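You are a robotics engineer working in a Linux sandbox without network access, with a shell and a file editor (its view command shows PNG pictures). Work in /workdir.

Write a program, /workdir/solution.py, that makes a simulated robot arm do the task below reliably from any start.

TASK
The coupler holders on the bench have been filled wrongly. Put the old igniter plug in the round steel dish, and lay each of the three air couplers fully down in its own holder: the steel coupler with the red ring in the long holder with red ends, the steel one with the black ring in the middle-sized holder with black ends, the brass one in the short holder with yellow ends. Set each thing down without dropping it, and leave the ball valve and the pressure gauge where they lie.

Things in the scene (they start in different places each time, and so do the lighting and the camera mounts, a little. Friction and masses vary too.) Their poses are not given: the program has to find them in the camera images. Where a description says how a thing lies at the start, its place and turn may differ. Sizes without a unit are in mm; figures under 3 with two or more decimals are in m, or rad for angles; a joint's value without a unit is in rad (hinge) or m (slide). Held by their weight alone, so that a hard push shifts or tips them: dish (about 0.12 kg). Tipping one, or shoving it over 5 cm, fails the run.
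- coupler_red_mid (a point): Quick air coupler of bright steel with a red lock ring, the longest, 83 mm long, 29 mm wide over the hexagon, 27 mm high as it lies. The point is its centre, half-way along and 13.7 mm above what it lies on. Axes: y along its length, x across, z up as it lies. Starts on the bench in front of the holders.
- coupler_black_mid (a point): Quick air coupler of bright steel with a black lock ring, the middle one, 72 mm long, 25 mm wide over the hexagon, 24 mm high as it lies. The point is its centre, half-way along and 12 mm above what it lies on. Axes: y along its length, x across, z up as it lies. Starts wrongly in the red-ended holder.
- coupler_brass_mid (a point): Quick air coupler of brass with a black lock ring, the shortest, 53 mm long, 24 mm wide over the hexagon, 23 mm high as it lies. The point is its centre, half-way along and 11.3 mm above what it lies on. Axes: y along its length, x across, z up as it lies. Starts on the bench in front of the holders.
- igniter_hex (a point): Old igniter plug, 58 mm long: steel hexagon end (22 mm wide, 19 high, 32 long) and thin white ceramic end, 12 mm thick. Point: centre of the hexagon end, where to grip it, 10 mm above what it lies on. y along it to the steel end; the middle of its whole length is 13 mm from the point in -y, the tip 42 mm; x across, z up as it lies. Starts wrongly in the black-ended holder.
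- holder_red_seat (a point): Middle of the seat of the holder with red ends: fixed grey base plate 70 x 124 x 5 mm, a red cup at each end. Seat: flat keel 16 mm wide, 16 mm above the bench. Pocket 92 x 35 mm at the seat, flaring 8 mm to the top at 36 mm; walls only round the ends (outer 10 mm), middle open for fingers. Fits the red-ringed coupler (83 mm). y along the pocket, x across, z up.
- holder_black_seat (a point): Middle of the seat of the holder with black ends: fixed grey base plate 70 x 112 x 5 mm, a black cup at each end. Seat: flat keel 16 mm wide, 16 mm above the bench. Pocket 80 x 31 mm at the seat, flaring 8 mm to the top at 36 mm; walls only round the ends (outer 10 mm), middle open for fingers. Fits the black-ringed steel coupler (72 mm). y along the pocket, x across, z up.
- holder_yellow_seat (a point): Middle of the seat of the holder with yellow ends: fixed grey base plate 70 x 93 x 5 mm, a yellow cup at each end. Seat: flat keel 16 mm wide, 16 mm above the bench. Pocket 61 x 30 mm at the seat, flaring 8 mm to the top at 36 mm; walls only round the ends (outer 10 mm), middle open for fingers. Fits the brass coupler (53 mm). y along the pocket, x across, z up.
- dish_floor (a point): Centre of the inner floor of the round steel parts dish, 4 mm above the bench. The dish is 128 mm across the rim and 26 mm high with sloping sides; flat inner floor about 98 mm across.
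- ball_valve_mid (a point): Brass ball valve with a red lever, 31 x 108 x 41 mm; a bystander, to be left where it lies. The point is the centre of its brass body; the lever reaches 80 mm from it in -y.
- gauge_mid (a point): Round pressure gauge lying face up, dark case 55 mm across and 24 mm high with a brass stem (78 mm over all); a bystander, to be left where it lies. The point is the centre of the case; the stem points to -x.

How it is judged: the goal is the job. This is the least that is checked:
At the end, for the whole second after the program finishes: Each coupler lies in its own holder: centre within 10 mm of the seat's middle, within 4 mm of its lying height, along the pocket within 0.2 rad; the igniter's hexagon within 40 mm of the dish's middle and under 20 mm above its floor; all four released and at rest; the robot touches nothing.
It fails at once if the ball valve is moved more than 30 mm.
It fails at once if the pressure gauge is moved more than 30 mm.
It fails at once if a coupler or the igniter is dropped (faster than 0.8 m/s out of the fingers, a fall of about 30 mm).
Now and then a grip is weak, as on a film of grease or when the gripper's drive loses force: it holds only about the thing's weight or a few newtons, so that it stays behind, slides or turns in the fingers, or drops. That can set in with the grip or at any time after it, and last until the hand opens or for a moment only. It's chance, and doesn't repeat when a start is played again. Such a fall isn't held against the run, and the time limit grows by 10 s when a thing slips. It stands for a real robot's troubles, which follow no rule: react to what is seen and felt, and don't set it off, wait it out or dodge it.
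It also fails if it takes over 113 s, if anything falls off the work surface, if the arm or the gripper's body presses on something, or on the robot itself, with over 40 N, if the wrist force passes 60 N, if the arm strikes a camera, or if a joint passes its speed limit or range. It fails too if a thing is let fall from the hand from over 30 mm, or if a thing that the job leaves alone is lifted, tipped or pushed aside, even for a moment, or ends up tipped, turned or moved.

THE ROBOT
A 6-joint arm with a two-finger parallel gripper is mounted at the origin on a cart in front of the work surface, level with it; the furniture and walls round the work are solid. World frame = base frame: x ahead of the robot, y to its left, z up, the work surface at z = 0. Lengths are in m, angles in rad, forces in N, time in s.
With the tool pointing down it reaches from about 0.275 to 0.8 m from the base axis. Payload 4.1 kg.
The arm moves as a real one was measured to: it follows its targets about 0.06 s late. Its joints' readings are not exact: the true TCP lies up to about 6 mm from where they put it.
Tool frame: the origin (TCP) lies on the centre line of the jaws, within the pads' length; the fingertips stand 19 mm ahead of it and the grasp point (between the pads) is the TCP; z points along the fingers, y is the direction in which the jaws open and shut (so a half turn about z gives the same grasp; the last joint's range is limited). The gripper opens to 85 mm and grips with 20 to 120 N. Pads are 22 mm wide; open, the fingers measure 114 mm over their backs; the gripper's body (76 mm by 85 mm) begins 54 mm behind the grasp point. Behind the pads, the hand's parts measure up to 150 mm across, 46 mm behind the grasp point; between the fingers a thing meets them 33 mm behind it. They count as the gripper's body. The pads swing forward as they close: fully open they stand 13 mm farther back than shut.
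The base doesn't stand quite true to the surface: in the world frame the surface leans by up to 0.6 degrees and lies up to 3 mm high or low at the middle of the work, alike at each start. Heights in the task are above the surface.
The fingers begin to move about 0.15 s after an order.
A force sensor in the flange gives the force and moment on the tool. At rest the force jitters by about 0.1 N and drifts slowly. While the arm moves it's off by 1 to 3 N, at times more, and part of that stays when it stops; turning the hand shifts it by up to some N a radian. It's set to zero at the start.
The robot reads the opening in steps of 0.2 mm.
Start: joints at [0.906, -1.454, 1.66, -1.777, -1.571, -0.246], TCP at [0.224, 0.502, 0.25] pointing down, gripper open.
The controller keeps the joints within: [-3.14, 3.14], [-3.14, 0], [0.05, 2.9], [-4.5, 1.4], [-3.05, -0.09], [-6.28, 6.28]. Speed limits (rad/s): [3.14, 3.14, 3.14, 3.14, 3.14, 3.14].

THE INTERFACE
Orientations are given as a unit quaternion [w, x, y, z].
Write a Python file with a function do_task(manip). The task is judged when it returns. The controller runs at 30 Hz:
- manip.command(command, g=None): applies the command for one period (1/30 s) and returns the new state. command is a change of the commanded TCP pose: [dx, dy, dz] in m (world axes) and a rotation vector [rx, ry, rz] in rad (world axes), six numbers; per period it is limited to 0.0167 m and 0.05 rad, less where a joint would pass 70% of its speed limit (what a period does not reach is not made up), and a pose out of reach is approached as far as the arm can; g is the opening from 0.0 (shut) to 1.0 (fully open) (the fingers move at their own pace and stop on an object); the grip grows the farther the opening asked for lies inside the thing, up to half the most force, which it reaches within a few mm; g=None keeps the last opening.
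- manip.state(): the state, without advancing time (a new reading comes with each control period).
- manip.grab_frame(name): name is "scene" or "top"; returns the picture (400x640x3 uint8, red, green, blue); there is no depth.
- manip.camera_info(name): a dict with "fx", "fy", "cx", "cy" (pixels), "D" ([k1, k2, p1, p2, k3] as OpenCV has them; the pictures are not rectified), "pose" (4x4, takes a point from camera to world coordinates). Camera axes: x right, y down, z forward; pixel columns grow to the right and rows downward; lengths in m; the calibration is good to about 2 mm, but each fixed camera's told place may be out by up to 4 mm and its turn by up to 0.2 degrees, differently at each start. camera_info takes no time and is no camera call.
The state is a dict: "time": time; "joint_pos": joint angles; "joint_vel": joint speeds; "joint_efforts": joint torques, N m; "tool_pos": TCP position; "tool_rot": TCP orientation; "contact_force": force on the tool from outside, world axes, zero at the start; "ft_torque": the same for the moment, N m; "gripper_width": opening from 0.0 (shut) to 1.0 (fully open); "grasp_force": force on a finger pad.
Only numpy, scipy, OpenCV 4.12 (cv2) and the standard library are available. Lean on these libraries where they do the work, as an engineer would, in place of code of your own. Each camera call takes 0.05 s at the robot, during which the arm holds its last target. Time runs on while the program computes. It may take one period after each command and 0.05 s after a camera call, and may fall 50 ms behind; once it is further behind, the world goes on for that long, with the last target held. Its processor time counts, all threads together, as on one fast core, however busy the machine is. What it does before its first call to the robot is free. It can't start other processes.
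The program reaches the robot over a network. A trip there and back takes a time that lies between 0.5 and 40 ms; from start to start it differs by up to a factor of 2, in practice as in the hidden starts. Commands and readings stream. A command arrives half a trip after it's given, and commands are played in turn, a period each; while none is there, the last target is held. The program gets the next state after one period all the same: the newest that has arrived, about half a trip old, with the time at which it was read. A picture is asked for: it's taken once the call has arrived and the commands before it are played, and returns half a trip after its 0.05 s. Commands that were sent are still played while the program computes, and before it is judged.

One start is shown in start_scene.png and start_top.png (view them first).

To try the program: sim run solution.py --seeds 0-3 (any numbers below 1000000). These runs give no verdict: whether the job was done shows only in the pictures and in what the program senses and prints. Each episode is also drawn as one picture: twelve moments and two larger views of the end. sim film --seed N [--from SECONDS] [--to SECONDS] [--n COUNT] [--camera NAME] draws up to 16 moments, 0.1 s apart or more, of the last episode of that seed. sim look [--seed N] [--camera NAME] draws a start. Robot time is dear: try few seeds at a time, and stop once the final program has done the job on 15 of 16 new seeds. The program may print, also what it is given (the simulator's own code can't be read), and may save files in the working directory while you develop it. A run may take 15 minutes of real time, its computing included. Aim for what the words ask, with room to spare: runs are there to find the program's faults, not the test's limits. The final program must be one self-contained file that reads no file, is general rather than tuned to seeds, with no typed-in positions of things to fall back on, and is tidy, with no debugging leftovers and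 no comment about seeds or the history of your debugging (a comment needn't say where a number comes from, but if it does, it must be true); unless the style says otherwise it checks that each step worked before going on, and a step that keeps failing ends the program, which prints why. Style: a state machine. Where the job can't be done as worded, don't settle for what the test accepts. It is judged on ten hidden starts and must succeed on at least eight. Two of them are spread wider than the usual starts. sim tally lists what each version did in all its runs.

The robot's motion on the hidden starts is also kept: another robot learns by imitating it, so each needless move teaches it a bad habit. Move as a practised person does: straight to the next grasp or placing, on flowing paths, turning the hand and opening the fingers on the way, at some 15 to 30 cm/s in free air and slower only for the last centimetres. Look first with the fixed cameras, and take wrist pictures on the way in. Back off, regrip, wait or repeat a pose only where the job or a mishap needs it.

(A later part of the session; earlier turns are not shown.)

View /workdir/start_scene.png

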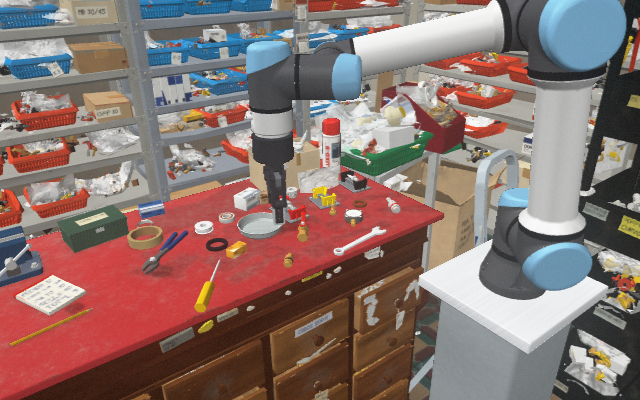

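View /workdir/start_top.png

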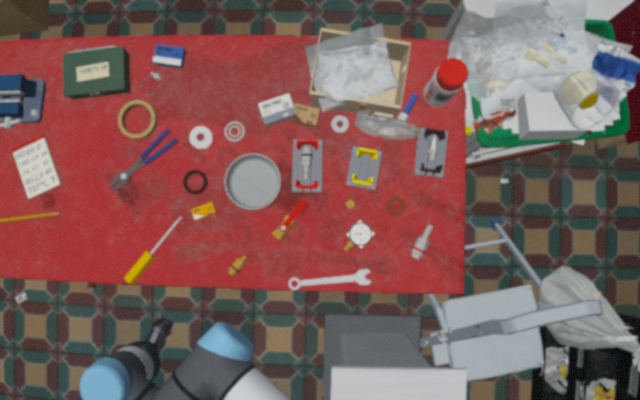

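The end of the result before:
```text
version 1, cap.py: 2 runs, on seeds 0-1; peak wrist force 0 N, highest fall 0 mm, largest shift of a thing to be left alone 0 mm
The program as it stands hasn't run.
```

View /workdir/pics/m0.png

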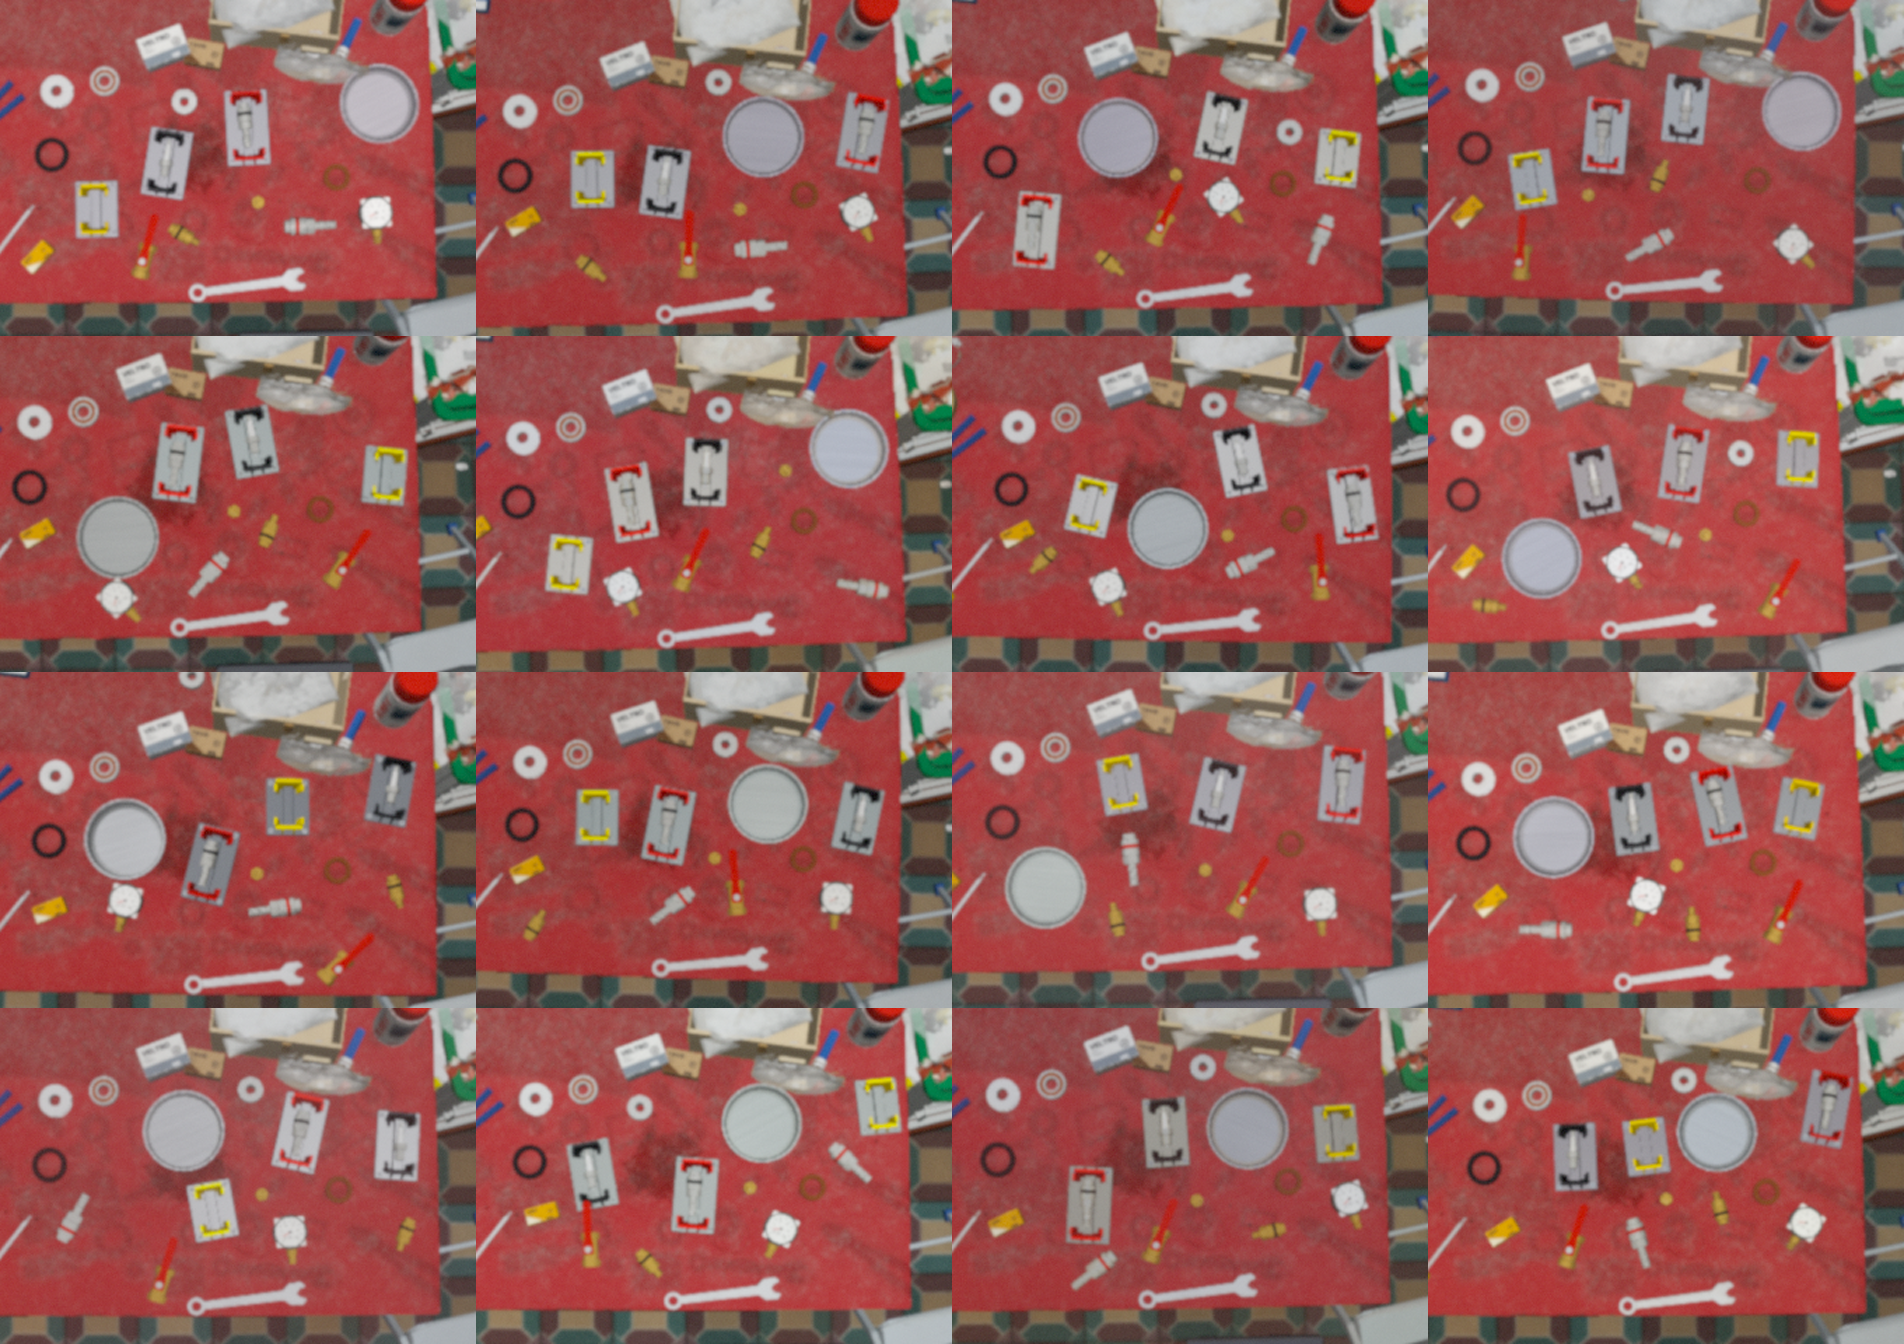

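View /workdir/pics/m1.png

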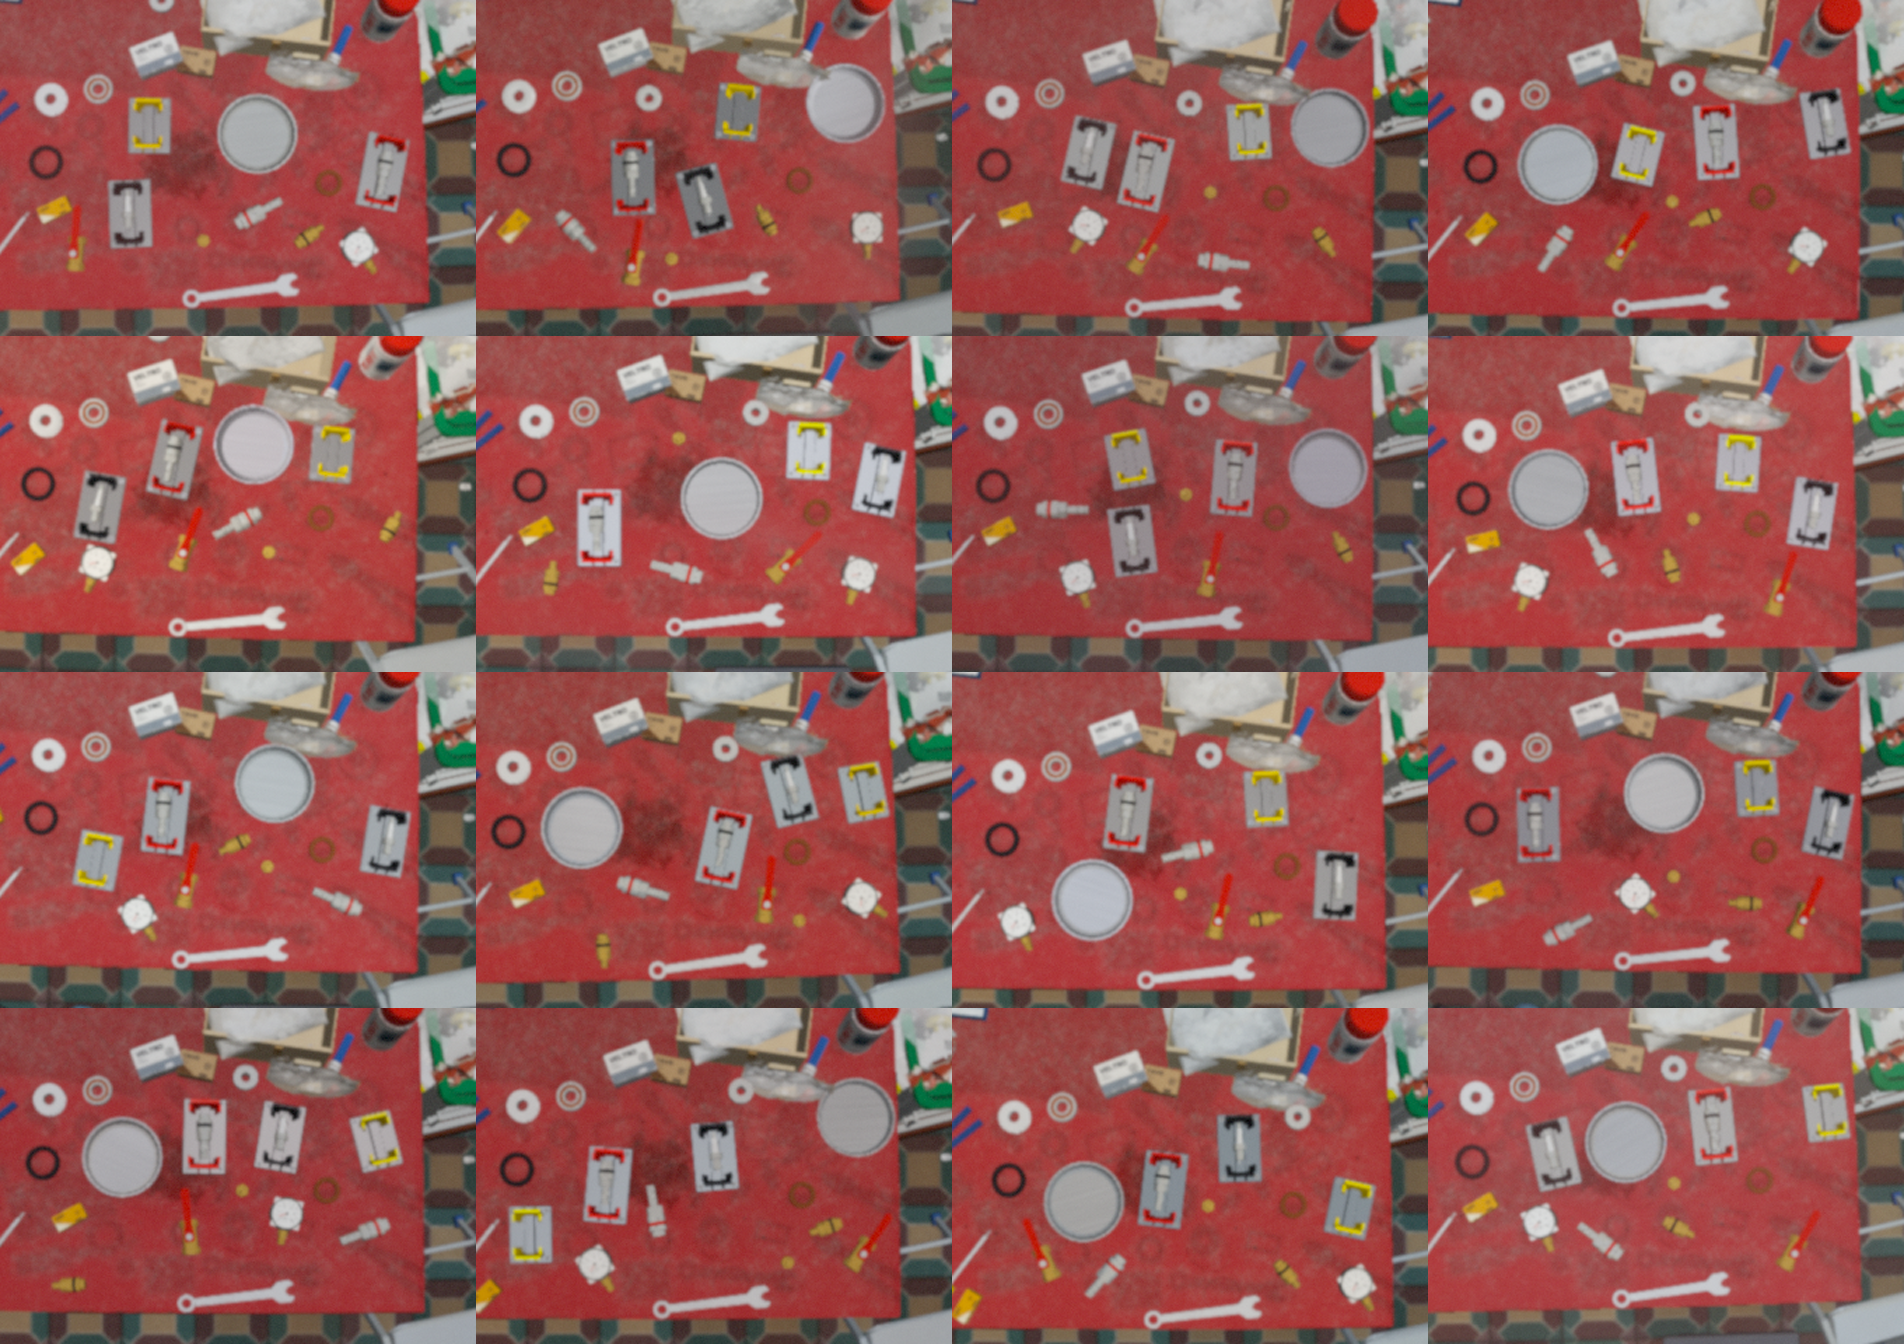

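```bash
cd /workdir; cat > vis.py <<'E'
from dataclasses import dataclass

import cv2
import numpy as np
from scipy.optimize import least_squares
from scipy.spatial.transform import Rotation

cv2.setNumThreads(1)
MM = 1e-3


class Failure(Exception):
    """The job cannot go on; the message says why."""


def wrap(angle, period=2 * np.pi):
    return (angle + period / 2) % period - period / 2


def heading(yaw):
    return np.array([np.cos(yaw), np.sin(yaw)])


def turn(yaw):
    return np.array([heading(yaw), heading(yaw + np.pi / 2)]).T


# ---------------------------------------------------------------- shapes
# A shape is a list of (material, corners of a convex piece), later pieces hiding earlier ones.
# Its x axis runs along its length. A pose is (x, y, yaw).

def box(x0, x1, y0, y1, z0, z1):
    return np.array([(x, y, z) for x in (x0, x1) for y in (y0, y1) for z in (z0, z1)]) * MM


def rod(x0, x1, diameter):
    ring = heading(np.arange(12) * np.pi / 6).T * diameter / 2
    return np.array([(x, y, z) for x in (x0, x1) for y, z in ring]) * MM


def disc(diameter, z):
    ring = heading(np.arange(40) * np.pi / 20).T * diameter / 2
    return np.c_[ring, np.full(len(ring), z)] * MM


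def holder_shape(length, width, colour):
    a, b = length / 2, width / 2
    shape = [("grey", box(-a - 16, a + 16, -35, 35, 0, 5))]
    for end in (-1, 1):
        wall = np.r_[box(a, a + 3, -b - 8, b + 8, 5, 16), box(a + 8, a + 11, -b - 8, b + 8, 36, 36)]
        shape.append((colour, wall * (end, 1, 1)))
        for side in (-1, 1):
            wall = np.r_[box(a - 10, a + 5, b, b + 3, 5, 16), box(a - 10, a + 5, b + 7, b + 10, 36, 36)]
            shape.append((colour, wall * (end, side, 1)))
    return shape


SHAPES = {
    "red holder": holder_shape(92, 35, "red"),
    "black holder": holder_shape(80, 31, "black"),
    "yellow holder": holder_shape(61, 30, "yellow"),
    "dish": [("rim", disc(128, 26)), ("wall", disc(120, 25)), ("grey", disc(102, 6))],
    "red coupler": [("steel", rod(-41.5, -10, 13)), ("steel", rod(-11, 37, 26)), ("steel", rod(37, 41.5, 20)), ("red", rod(19, 24, 27))],
    "black coupler": [("steel", rod(-36, -8, 12)), ("steel", rod(-8, 36, 23)), ("black", rod(15, 19, 24))],
    "brass coupler": [("brass", rod(-26.5, -12, 11)), ("brass", rod(-13, 26.5, 22)), ("black", rod(8, 11, 23))],
    "igniter": [("white", rod(-29, -3, 12)), ("steel", rod(-3, 29, 20))],
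    "valve": [("brass", rod(-28, 28, 26)), ("red", box(-80, 5, -6, 6, 22, 26))],
    "gauge": [("brass", rod(-50, -25, 14)), ("white", disc(55, 12))],
}

# What each material shows in the four maps of Picture.tints: greyness, yellowness, darkness, pure red.
GREY = (1, 0, 0, 0)
TINTS = {"grey": GREY, "steel": GREY, "white": GREY, "rim": GREY, "wall": GREY, "brass": (0, 1, 0, 0),
         "yellow": (0, 1, 0, 0), "black": (0.7, 0, 1, 0), "red": (0, 0, 0, 1)}


def placed(points, pose, z):
    return np.c_[points[:, :2] @ turn(pose[2]).T + pose[:2], points[:, 2] + z]


def fill_hull(canvas, pixels, value):
    hull = cv2.convexHull(np.round(pixels * 16).astype(np.int32))
    cv2.fillConvexPoly(canvas, hull, value, cv2.LINE_8, 4)


class Camera:
    def __init__(self, info):
        self.focal = np.array([info["fx"], info["fy"]])
        self.centre = np.array([info["cx"], info["cy"]])
        self.matrix = np.array([[info["fx"], 0, info["cx"]], [0, info["fy"], info["cy"]], [0, 0, 1]])
        self.distortion = np.asarray(info["D"], float)
        pose = np.asarray(info["pose"], float)
        self.rot, self.pos = pose[:3, :3], pose[:3, 3]

    def project(self, points):
        local = (np.atleast_2d(points) - self.pos) @ self.rot
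        return cv2.projectPoints(local, np.zeros(3), np.zeros(3), self.matrix, self.distortion)[0][:, 0]

    def lift(self, pixels, z):
        """World x, y at which the rays through the pixels meet the height z."""
        rays = cv2.undistortPoints(np.asarray(pixels, float).reshape(-1, 1, 2), self.matrix, self.distortion)[:, 0]
        rays = np.c_[rays, np.ones(len(rays))] @ self.rot.T
        return self.pos[:2] + rays[:, :2] * (z - self.pos[2]) / rays[:, 2:]


class Plan:
    """The reachable part of the bench as a metric map; columns run along x and rows along y."""
    CELL = 3 * MM
    ORIGIN = np.array([0.24, -0.30])
    SIZE = (200, 340)

    def __init__(self, camera):
        cols, rows = np.meshgrid(np.arange(self.SIZE[0]), np.arange(self.SIZE[1]))
        self.xy = np.dstack([cols, rows]) * self.CELL + self.ORIGIN
        points = np.c_[self.xy.reshape(-1, 2), np.full(cols.size, 15 * MM)]
        self.pixels = camera.project(points).reshape(*cols.shape, 2).astype(np.float32)

    def of(self, image):
        return cv2.remap(image, self.pixels, None, cv2.INTER_LINEAR)

    def stamp(self, shape, yaw, paints):
        """The shape seen from straight above, each material painted with its value in paints."""
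        half = int(max(np.hypot(p[:, 0], p[:, 1]).max() for _, p in shape) / self.CELL) + 4
        side = 2 * half + 1
        canvas = np.zeros((3 * side, 3 * side, 4), np.float32)
        for material, points in shape:
            fill_hull(canvas, (points[:, :2] @ turn(yaw).T / self.CELL + half) * 3 + 1, paints[material])
        return cv2.GaussianBlur(cv2.resize(canvas, (side, side), interpolation=cv2.INTER_AREA), (0, 0), 0.7)


def tints(image):
    r, g, b = cv2.split(image + 1)
    level = np.median(r[100:280, 100:440])
    grey = (np.minimum(g, b) / r - 0.5) / 0.35
    yellow = ((g - b) / r - 0.08) / 0.3
    dark = (0.65 - np.maximum(r, g) / level) / 0.25
    red = (0.27 - g / r) / 0.12
    return np.clip(cv2.merge([grey, yellow, dark, red]), 0, 1)


def correlate(image, kernel):
    half = len(kernel) // 2
    padded = cv2.copyMakeBorder(image, half, half, half, half, cv2.BORDER_CONSTANT)
    return cv2.matchTemplate(padded, kernel, cv2.TM_CCORR)


def search(plan, maps, shape, yaws):
    best = (np.inf, None)
    energy = (maps ** 2).sum(2)
    for yaw in yaws:
        stamp = plan.stamp(shape, yaw, TINTS)
        window = cv2.dilate((stamp.sum(2) > 0.05).astype(np.float32), np.ones((3, 3)))
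        cost = 1 + (correlate(energy, window) - 2 * correlate(maps, stamp)) / (stamp ** 2).sum()
        low, _, (col, row), _ = cv2.minMaxLoc(cost)
        if low < best[0]:
            best = (low, np.r_[plan.xy[row, col], yaw])
    return best


BLUR = 1.0

class Patch:
    FINE = 4

    def __init__(self, camera, image, shape, pose, z, margin=4):
        self.camera = camera
        pixels = camera.project(placed(np.vstack([p for _, p in shape]), pose, z))
        self.corner = np.floor(pixels.min(0)).astype(int) - margin - 2
        self.size = tuple(int(v) for v in np.ceil(pixels.max(0)).astype(int) + margin + 3 - self.corner)
        self.image = self.cut(image)
        mask = np.zeros(self.size[::-1], np.uint8)
        fill_hull(mask, pixels - self.corner, 1)
        self.mask = cv2.dilate(mask, cv2.getStructuringElement(cv2.MORPH_ELLIPSE, (2 * margin + 1,) * 2)) > 0

    def cut(self, image):
        return cv2.getRectSubPix(image, self.size, tuple(self.corner + (np.array(self.size) - 1) / 2))

    def cover(self, shape, pose, z):
        materials = list(dict.fromkeys(m for m, _ in shape))
        pixels = self.camera.project(placed(np.vstack([p for _, p in shape]), pose, z))
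        pixels = (pixels - self.corner + 0.5) * self.FINE - 0.5
        canvas = np.zeros((self.size[1] * self.FINE, self.size[0] * self.FINE, 4), np.uint8)
        start = 0
        for material, points in shape:
            fill_hull(canvas, pixels[start:start + len(points)], 255 * np.eye(4)[materials.index(material)])
            start += len(points)
        small = cv2.resize(canvas, self.size, interpolation=cv2.INTER_AREA).astype(np.float32) / 255
        return cv2.GaussianBlur(small, (0, 0), BLUR)[..., :len(materials)]

    def residual(self, shape, pose, z):
        cover = self.cover(shape, pose, z)[self.mask]
        cover = np.c_[cover, 1 - cover.sum(1)].astype(float)
        seen = self.image[self.mask]
        self.colours = np.linalg.solve(cover.T @ cover + 1e-6 * np.eye(cover.shape[1]), cover.T @ seen)
        return (seen - cover @ self.colours).ravel()


def refine(residual, pose):
    steps = np.array([0.6 * MM, 0.6 * MM, 0.02])
    def jac(p):
        return np.array([(residual(p + d) - residual(p - d)) / (2 * d.sum()) for d in np.diag(steps)]).T
    fit = least_squares(residual, pose, jac, x_scale=steps, loss="soft_l1", f_scale=15, max_nfev=8, ftol=1e-3)
    return fit.x, fit.cost
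E
cat > t1.py <<'E'
from vis import *
import pickle,time
d=pickle.load(open('data/c_4492464.pkl','rb')); cam=Camera(d['top_info']); plan=Plan(cam)
Z={'red coupler':.0137,'brass coupler':.0113,'valve':.014,'gauge':.012,'black coupler':.028,'igniter':.026}
res={}
for s in range(60):
    im=cv2.imread(f'looks/top_{s}.png')[...,::-1].astype(np.float32); maps=plan.of(tints(im)); o={}; t=time.process_time(); line=''
    for n,sh in SHAPES.items():
        if n in('black coupler','igniter'): continue
        yaws=[0] if n=='dish' else np.arange(-6,6)*np.pi/12 if 'holder' in n else np.arange(20)*np.pi/10
        c,p=search(plan,maps,sh,yaws); z=Z.get(n,0)
        for _ in range(2):
            P=Patch(cam,im,sh,p,z,3); p,cost=refine(lambda q:P.residual(sh,q,z),p)
        o[n]=p; line+=' %s %.2f'%(n,c)
    res[s]=o; print(s,line,'%.2f'%(time.process_time()-t))
pickle.dump(res,open('res.pkl','wb'))
def rect(im,p,z,L=70,W=45,k=2):
    a,b=np.meshgrid(np.arange(-L,L,1/k),np.arange(-W,W,1/k)); pts=placed(np.c_[a.ravel(),b.ravel(),0*a.ravel()]*MM,p,z)
    return cv2.remap(im,cam.project(pts).reshape(*a.shape,2).astype(np.float32),None,cv2.INTER_CUBIC)
for n,z in(('black holder',.026),('red holder',.028)):
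    ims=[rect(cv2.imread(f'looks/top_{s}.png'),res[s][n],z) for s in range(42)]
    cv2.imwrite('pics/%s.png'%n[:3],np.vstack([np.hstack(ims[i*6:i*6+6]) for i in range(7)]))
ims=[np.median([rect(cv2.imread(f'looks/top_{s}.png'),res[s][n],Z.get(n,.026),k=4) for s in range(40)],0).astype(np.uint8) for n in res[0]]
for im in ims:
    im[::40,::4]=0; im[::4,::40]=0
cv2.imwrite('pics/avg.png',np.vstack([np.hstack((ims+ims)[i*3:i*3+3]) for i in range(3)]))
E
export OMP_NUM_THREADS=1 OPENBLAS_NUM_THREADS=1; python3 t1.py
```

View /workdir/pics/avg.png

View /workdir/pics/bla.png

View /workdir/pics/red.png

```text
0  red holder 0.19 black holder 0.12 yellow holder 0.09 dish 0.03 red coupler 0.11 brass coupler 0.13 valve 0.56 gauge 0.08 2.32
1  red holder 0.19 black holder 0.07 yellow holder 0.13 dish 0.03 red coupler 0.17 brass coupler 0.19 valve 0.54 gauge 0.07 2.10
2  red holder 0.20 black holder 0.10 yellow holder 0.15 dish 0.02 red coupler 0.10 brass coupler 0.16 valve 0.49 gauge 0.06 2.05
3  red holder 0.19 black holder 0.12 yellow holder 0.10 dish 0.03 red coupler 0.12 brass coupler 0.14 valve 0.38 gauge 0.07 2.31
4  red holder 0.22 black holder 0.12 yellow holder 0.09 dish 0.04 red coupler 0.14 brass coupler 0.13 valve 0.32 gauge 0.09 2.29
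5  red holder 0.24 black holder 0.12 yellow holder 0.23 dish 0.01 red coupler 0.13 brass coupler 0.14 valve 0.56 gauge 0.07 2.07
6  red holder 0.30 black holder 0.17 yellow holder 0.19 dish 0.03 red coupler 0.21 brass coupler 0.16 valve 0.46 gauge 0.08 2.15
7  red holder 0.28 black holder 0.15 yellow holder 0.23 dish 0.04 red coupler 0.17 brass coupler 0.16 valve 0.36 gauge 0.14 2.32
8  red holder 0.26 black holder 0.11 yellow holder 0.17 dish 0.03 red coupler 0.16 brass coupler 0.18 valve 0.46 gauge 0.11 1.95
9  red holder 0.26 black holder 0.13 yellow holder 0.10 dish 0.01 red coupler 0.20 brass coupler 0.18 valve 0.35 gauge 0.07 2.09
10  red holder 0.27 black holder 0.13 yellow holder 0.18 dish 0.01 red coupler 0.16 brass coupler 0.19 valve 0.44 gauge 0.07 2.01
11  red holder 0.14 black holder 0.11 yellow holder 0.13 dish 0.03 red coupler 0.23 brass coupler 0.14 valve 0.38 gauge 0.08 2.00
12  red holder 0.21 black holder 0.11 yellow holder 0.13 dish 0.01 red coupler 0.13 brass coupler 0.14 valve 0.29 gauge 0.09 2.00
13  red holder 0.30 black holder 0.08 yellow holder 0.18 dish 0.03 red coupler 0.18 brass coupler 0.15 valve 0.41 gauge 0.08 2.32
14  red holder 0.20 black holder 0.14 yellow holder 0.15 dish 0.02 red coupler 0.11 brass coupler 0.14 valve 0.55 gauge 0.07 2.11
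15  red holder 0.27 black holder 0.15 yellow holder 0.15 dish 0.04 red coupler 0.18 brass coupler 0.15 valve 0.46 gauge 0.07 2.35
16  red holder 0.22 black holder 0.18 yellow holder 0.22 dish 0.04 red coupler 0.21 brass coupler 0.14 valve 0.62 gauge 0.10 2.60
17  red holder 0.20 black holder 0.09 yellow holder 0.16 dish 0.04 red coupler 0.11 brass coupler 0.15 valve 0.44 gauge 0.09 2.63
18  red holder 0.23 black holder 0.10 yellow holder 0.16 dish 0.02 red coupler 0.13 brass coupler 0.17 valve 0.32 gauge 0.06 2.63
19  red holder 0.22 black holder 0.09 yellow holder 0.12 dish 0.01 red coupler 0.25 brass coupler 0.14 valve 0.55 gauge 0.08 2.62
20  red holder 0.14 black holder 0.07 yellow holder 0.21 dish 0.03 red coupler 0.17 brass coupler 0.15 valve 0.58 gauge 0.06 2.62
21  red holder 0.22 black holder 0.10 yellow holder 0.18 dish 0.02 red coupler 0.25 brass coupler 0.14 valve 0.44 gauge 0.07 2.64
22  red holder 0.22 black holder 0.16 yellow holder 0.12 dish 0.02 red coupler 0.10 brass coupler 0.15 valve 0.27 gauge 0.06 2.66
23  red holder 0.18 black holder 0.11 yellow holder 0.26 dish 0.03 red coupler 0.24 brass coupler 0.14 valve 0.33 gauge 0.09 2.67
24  red holder 0.19 black holder 0.11 yellow holder 0.20 dish 0.03 red coupler 0.12 brass coupler 0.20 valve 0.61 gauge 0.08 2.61
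25  red holder 0.27 black holder 0.13 yellow holder 0.15 dish 0.01 red coupler 0.12 brass coupler 0.18 valve 0.41 gauge 0.08 2.61
26  red holder 0.25 black holder 0.13 yellow holder 0.20 dish 0.02 red coupler 0.22 brass coupler 0.14 valve 0.43 gauge 0.06 2.67
27  red holder 0.28 black holder 0.13 yellow holder 0.12 dish 0.04 red coupler 0.17 brass coupler 0.18 valve 0.39 gauge 0.07 2.66
28  red holder 0.19 black holder 0.13 yellow holder 0.22 dish 0.03 red coupler 0.10 brass coupler 0.15 valve 0.54 gauge 0.07 2.62
29  red holder 0.25 black holder 0.11 yellow holder 0.20 dish 0.02 red coupler 0.14 brass coupler 0.19 valve 0.29 gauge 0.10 2.67
30  red holder 0.19 black holder 0.11 yellow holder 0.18 dish 0.01 red coupler 0.22 brass coupler 0.15 valve 0.55 gauge 0.09 2.59
31  red holder 0.22 black holder 0.14 yellow holder 0.17 dish 0.02 red coupler 0.11 brass coupler 0.15 valve 0.37 gauge 0.08 2.57
32  red holder 0.24 black holder 0.10 yellow holder 0.11 dish 0.02 red coupler 0.26 brass coupler 0.16 valve 0.35 gauge 0.07 2.07
33  red holder 0.25 black holder 0.08 yellow holder 0.12 dish 0.01 red coupler 0.20 brass coupler 0.15 valve 0.51 gauge 0.08 1.87
34  red holder 0.28 black holder 0.11 yellow holder 0.20 dish 0.03 red coupler 0.12 brass coupler 0.16 valve 0.47 gauge 0.09 1.94
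35  red holder 0.25 black holder 0.12 yellow holder 0.18 dish 0.02 red coupler 0.14 brass coupler 0.17 valve 0.57 gauge 0.08 2.00
36  red holder 0.25 black holder 0.13 yellow holder 0.13 dish 0.04 red coupler 0.19 brass coupler 0.19 valve 0.54 gauge 0.11 1.95
37  red holder 0.21 black holder 0.10 yellow holder 0.13 dish 0.01 red coupler 0.11 brass coupler 0.13 valve 0.32 gauge 0.07 1.90
38  red holder 0.24 black holder 0.09 yellow holder 0.09 dish 0.06 red coupler 0.20 brass coupler 0.17 valve 0.51 gauge 0.07 1.94
39  red holder 0.26 black holder 0.15 yellow holder 0.13 dish 0.02 red coupler 0.13 brass coupler 0.15 valve 0.46 gauge 0.06 2.07
40  red holder 0.20 black holder 0.18 yellow holder 0.15 dish 0.03 red coupler 0.20 brass coupler 0.11 valve 0.37 gauge 0.08 1.80
41  red holder 0.31 black holder 0.19 yellow holder 0.18 dish 0.02 red coupler 0.14 brass coupler 0.15 valve 0.48 gauge 0.08 1.89
42  red holder 0.24 black holder 0.13 yellow holder 0.15 dish 0.01 red coupler 0.13 brass coupler 0.14 valve 0.49 gauge 0.08 2.15
43  red holder 0.22 black holder 0.18 yellow holder 0.11 dish 0.02 red coupler 0.13 brass coupler 0.18 valve 0.32 gauge 0.08 2.25
44  red holder 0.16 black holder 0.11 yellow holder 0.11 dish 0.04 red coupler 0.18 brass coupler 0.16 valve 0.41 gauge 0.11 2.27
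45  red holder 0.24 black holder 0.09 yellow holder 0.16 dish 0.04 red coupler 0.20 brass coupler 0.14 valve 0.44 gauge 0.07 2.07
46  red holder 0.20 black holder 0.15 yellow holder 0.14 dish 0.03 red coupler 0.11 brass coupler 0.17 valve 0.61 gauge 0.09 2.11
47  red holder 0.24 black holder 0.11 yellow holder 0.18 dish 0.07 red coupler 0.13 brass coupler 0.15 valve 0.31 gauge 0.11 1.91
48  red holder 0.22 black holder 0.11 yellow holder 0.13 dish 0.01 red coupler 0.24 brass coupler 0.15 valve 0.45 gauge 0.06 1.98
49  red holder 0.20 black holder 0.13 yellow holder 0.10 dish 0.02 red coupler 0.19 brass coupler 0.15 valve 0.50 gauge 0.07 2.02
50  red holder 0.19 black holder 0.08 yellow holder 0.21 dish 0.02 red coupler 0.14 brass coupler 0.18 valve 0.37 gauge 0.09 2.05
51  red holder 0.24 black holder 0.16 yellow holder 0.22 dish 0.03 red coupler 0.21 brass coupler 0.16 valve 0.57 gauge 0.08 2.08
52  red holder 0.20 black holder 0.06 yellow holder 0.11 dish 0.01 red coupler 0.11 brass coupler 0.16 valve 0.34 gauge 0.08 2.01
53  red holder 0.22 black holder 0.10 yellow holder 0.20 dish 0.02 red coupler 0.11 brass coupler 0.18 valve 0.47 gauge 0.06 2.03
54  red holder 0.23 black holder 0.12 yellow holder 0.14 dish 0.05 red coupler 0.21 brass coupler 0.15 valve 0.57 gauge 0.09 1.93
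55  red holder 0.26 black holder 0.11 yellow holder 0.14 dish 0.02 red coupler 0.11 brass coupler 0.18 valve 0.39 gauge 0.08 2.07
56  red holder 0.23 black holder 0.14 yellow holder 0.11 dish 0.01 red coupler 0.11 brass coupler 0.15 valve 0.48 gauge 0.07 2.03
57  red holder 0.25 black holder 0.12 yellow holder 0.11 dish 0.01 red coupler 0.12 brass coupler 0.15 valve 0.39 gauge 0.08 1.91
58  red holder 0.32 black holder 0.10 yellow holder 0.18 dish 0.01 red coupler 0.23 brass coupler 0.20 valve 0.48 gauge 0.09 2.06
59  red holder 0.24 black holder 0.09 yellow holder 0.16 dish 0.02 red coupler 0.14 brass coupler 0.16 valve 0.47 gauge 0.14 2.09
```

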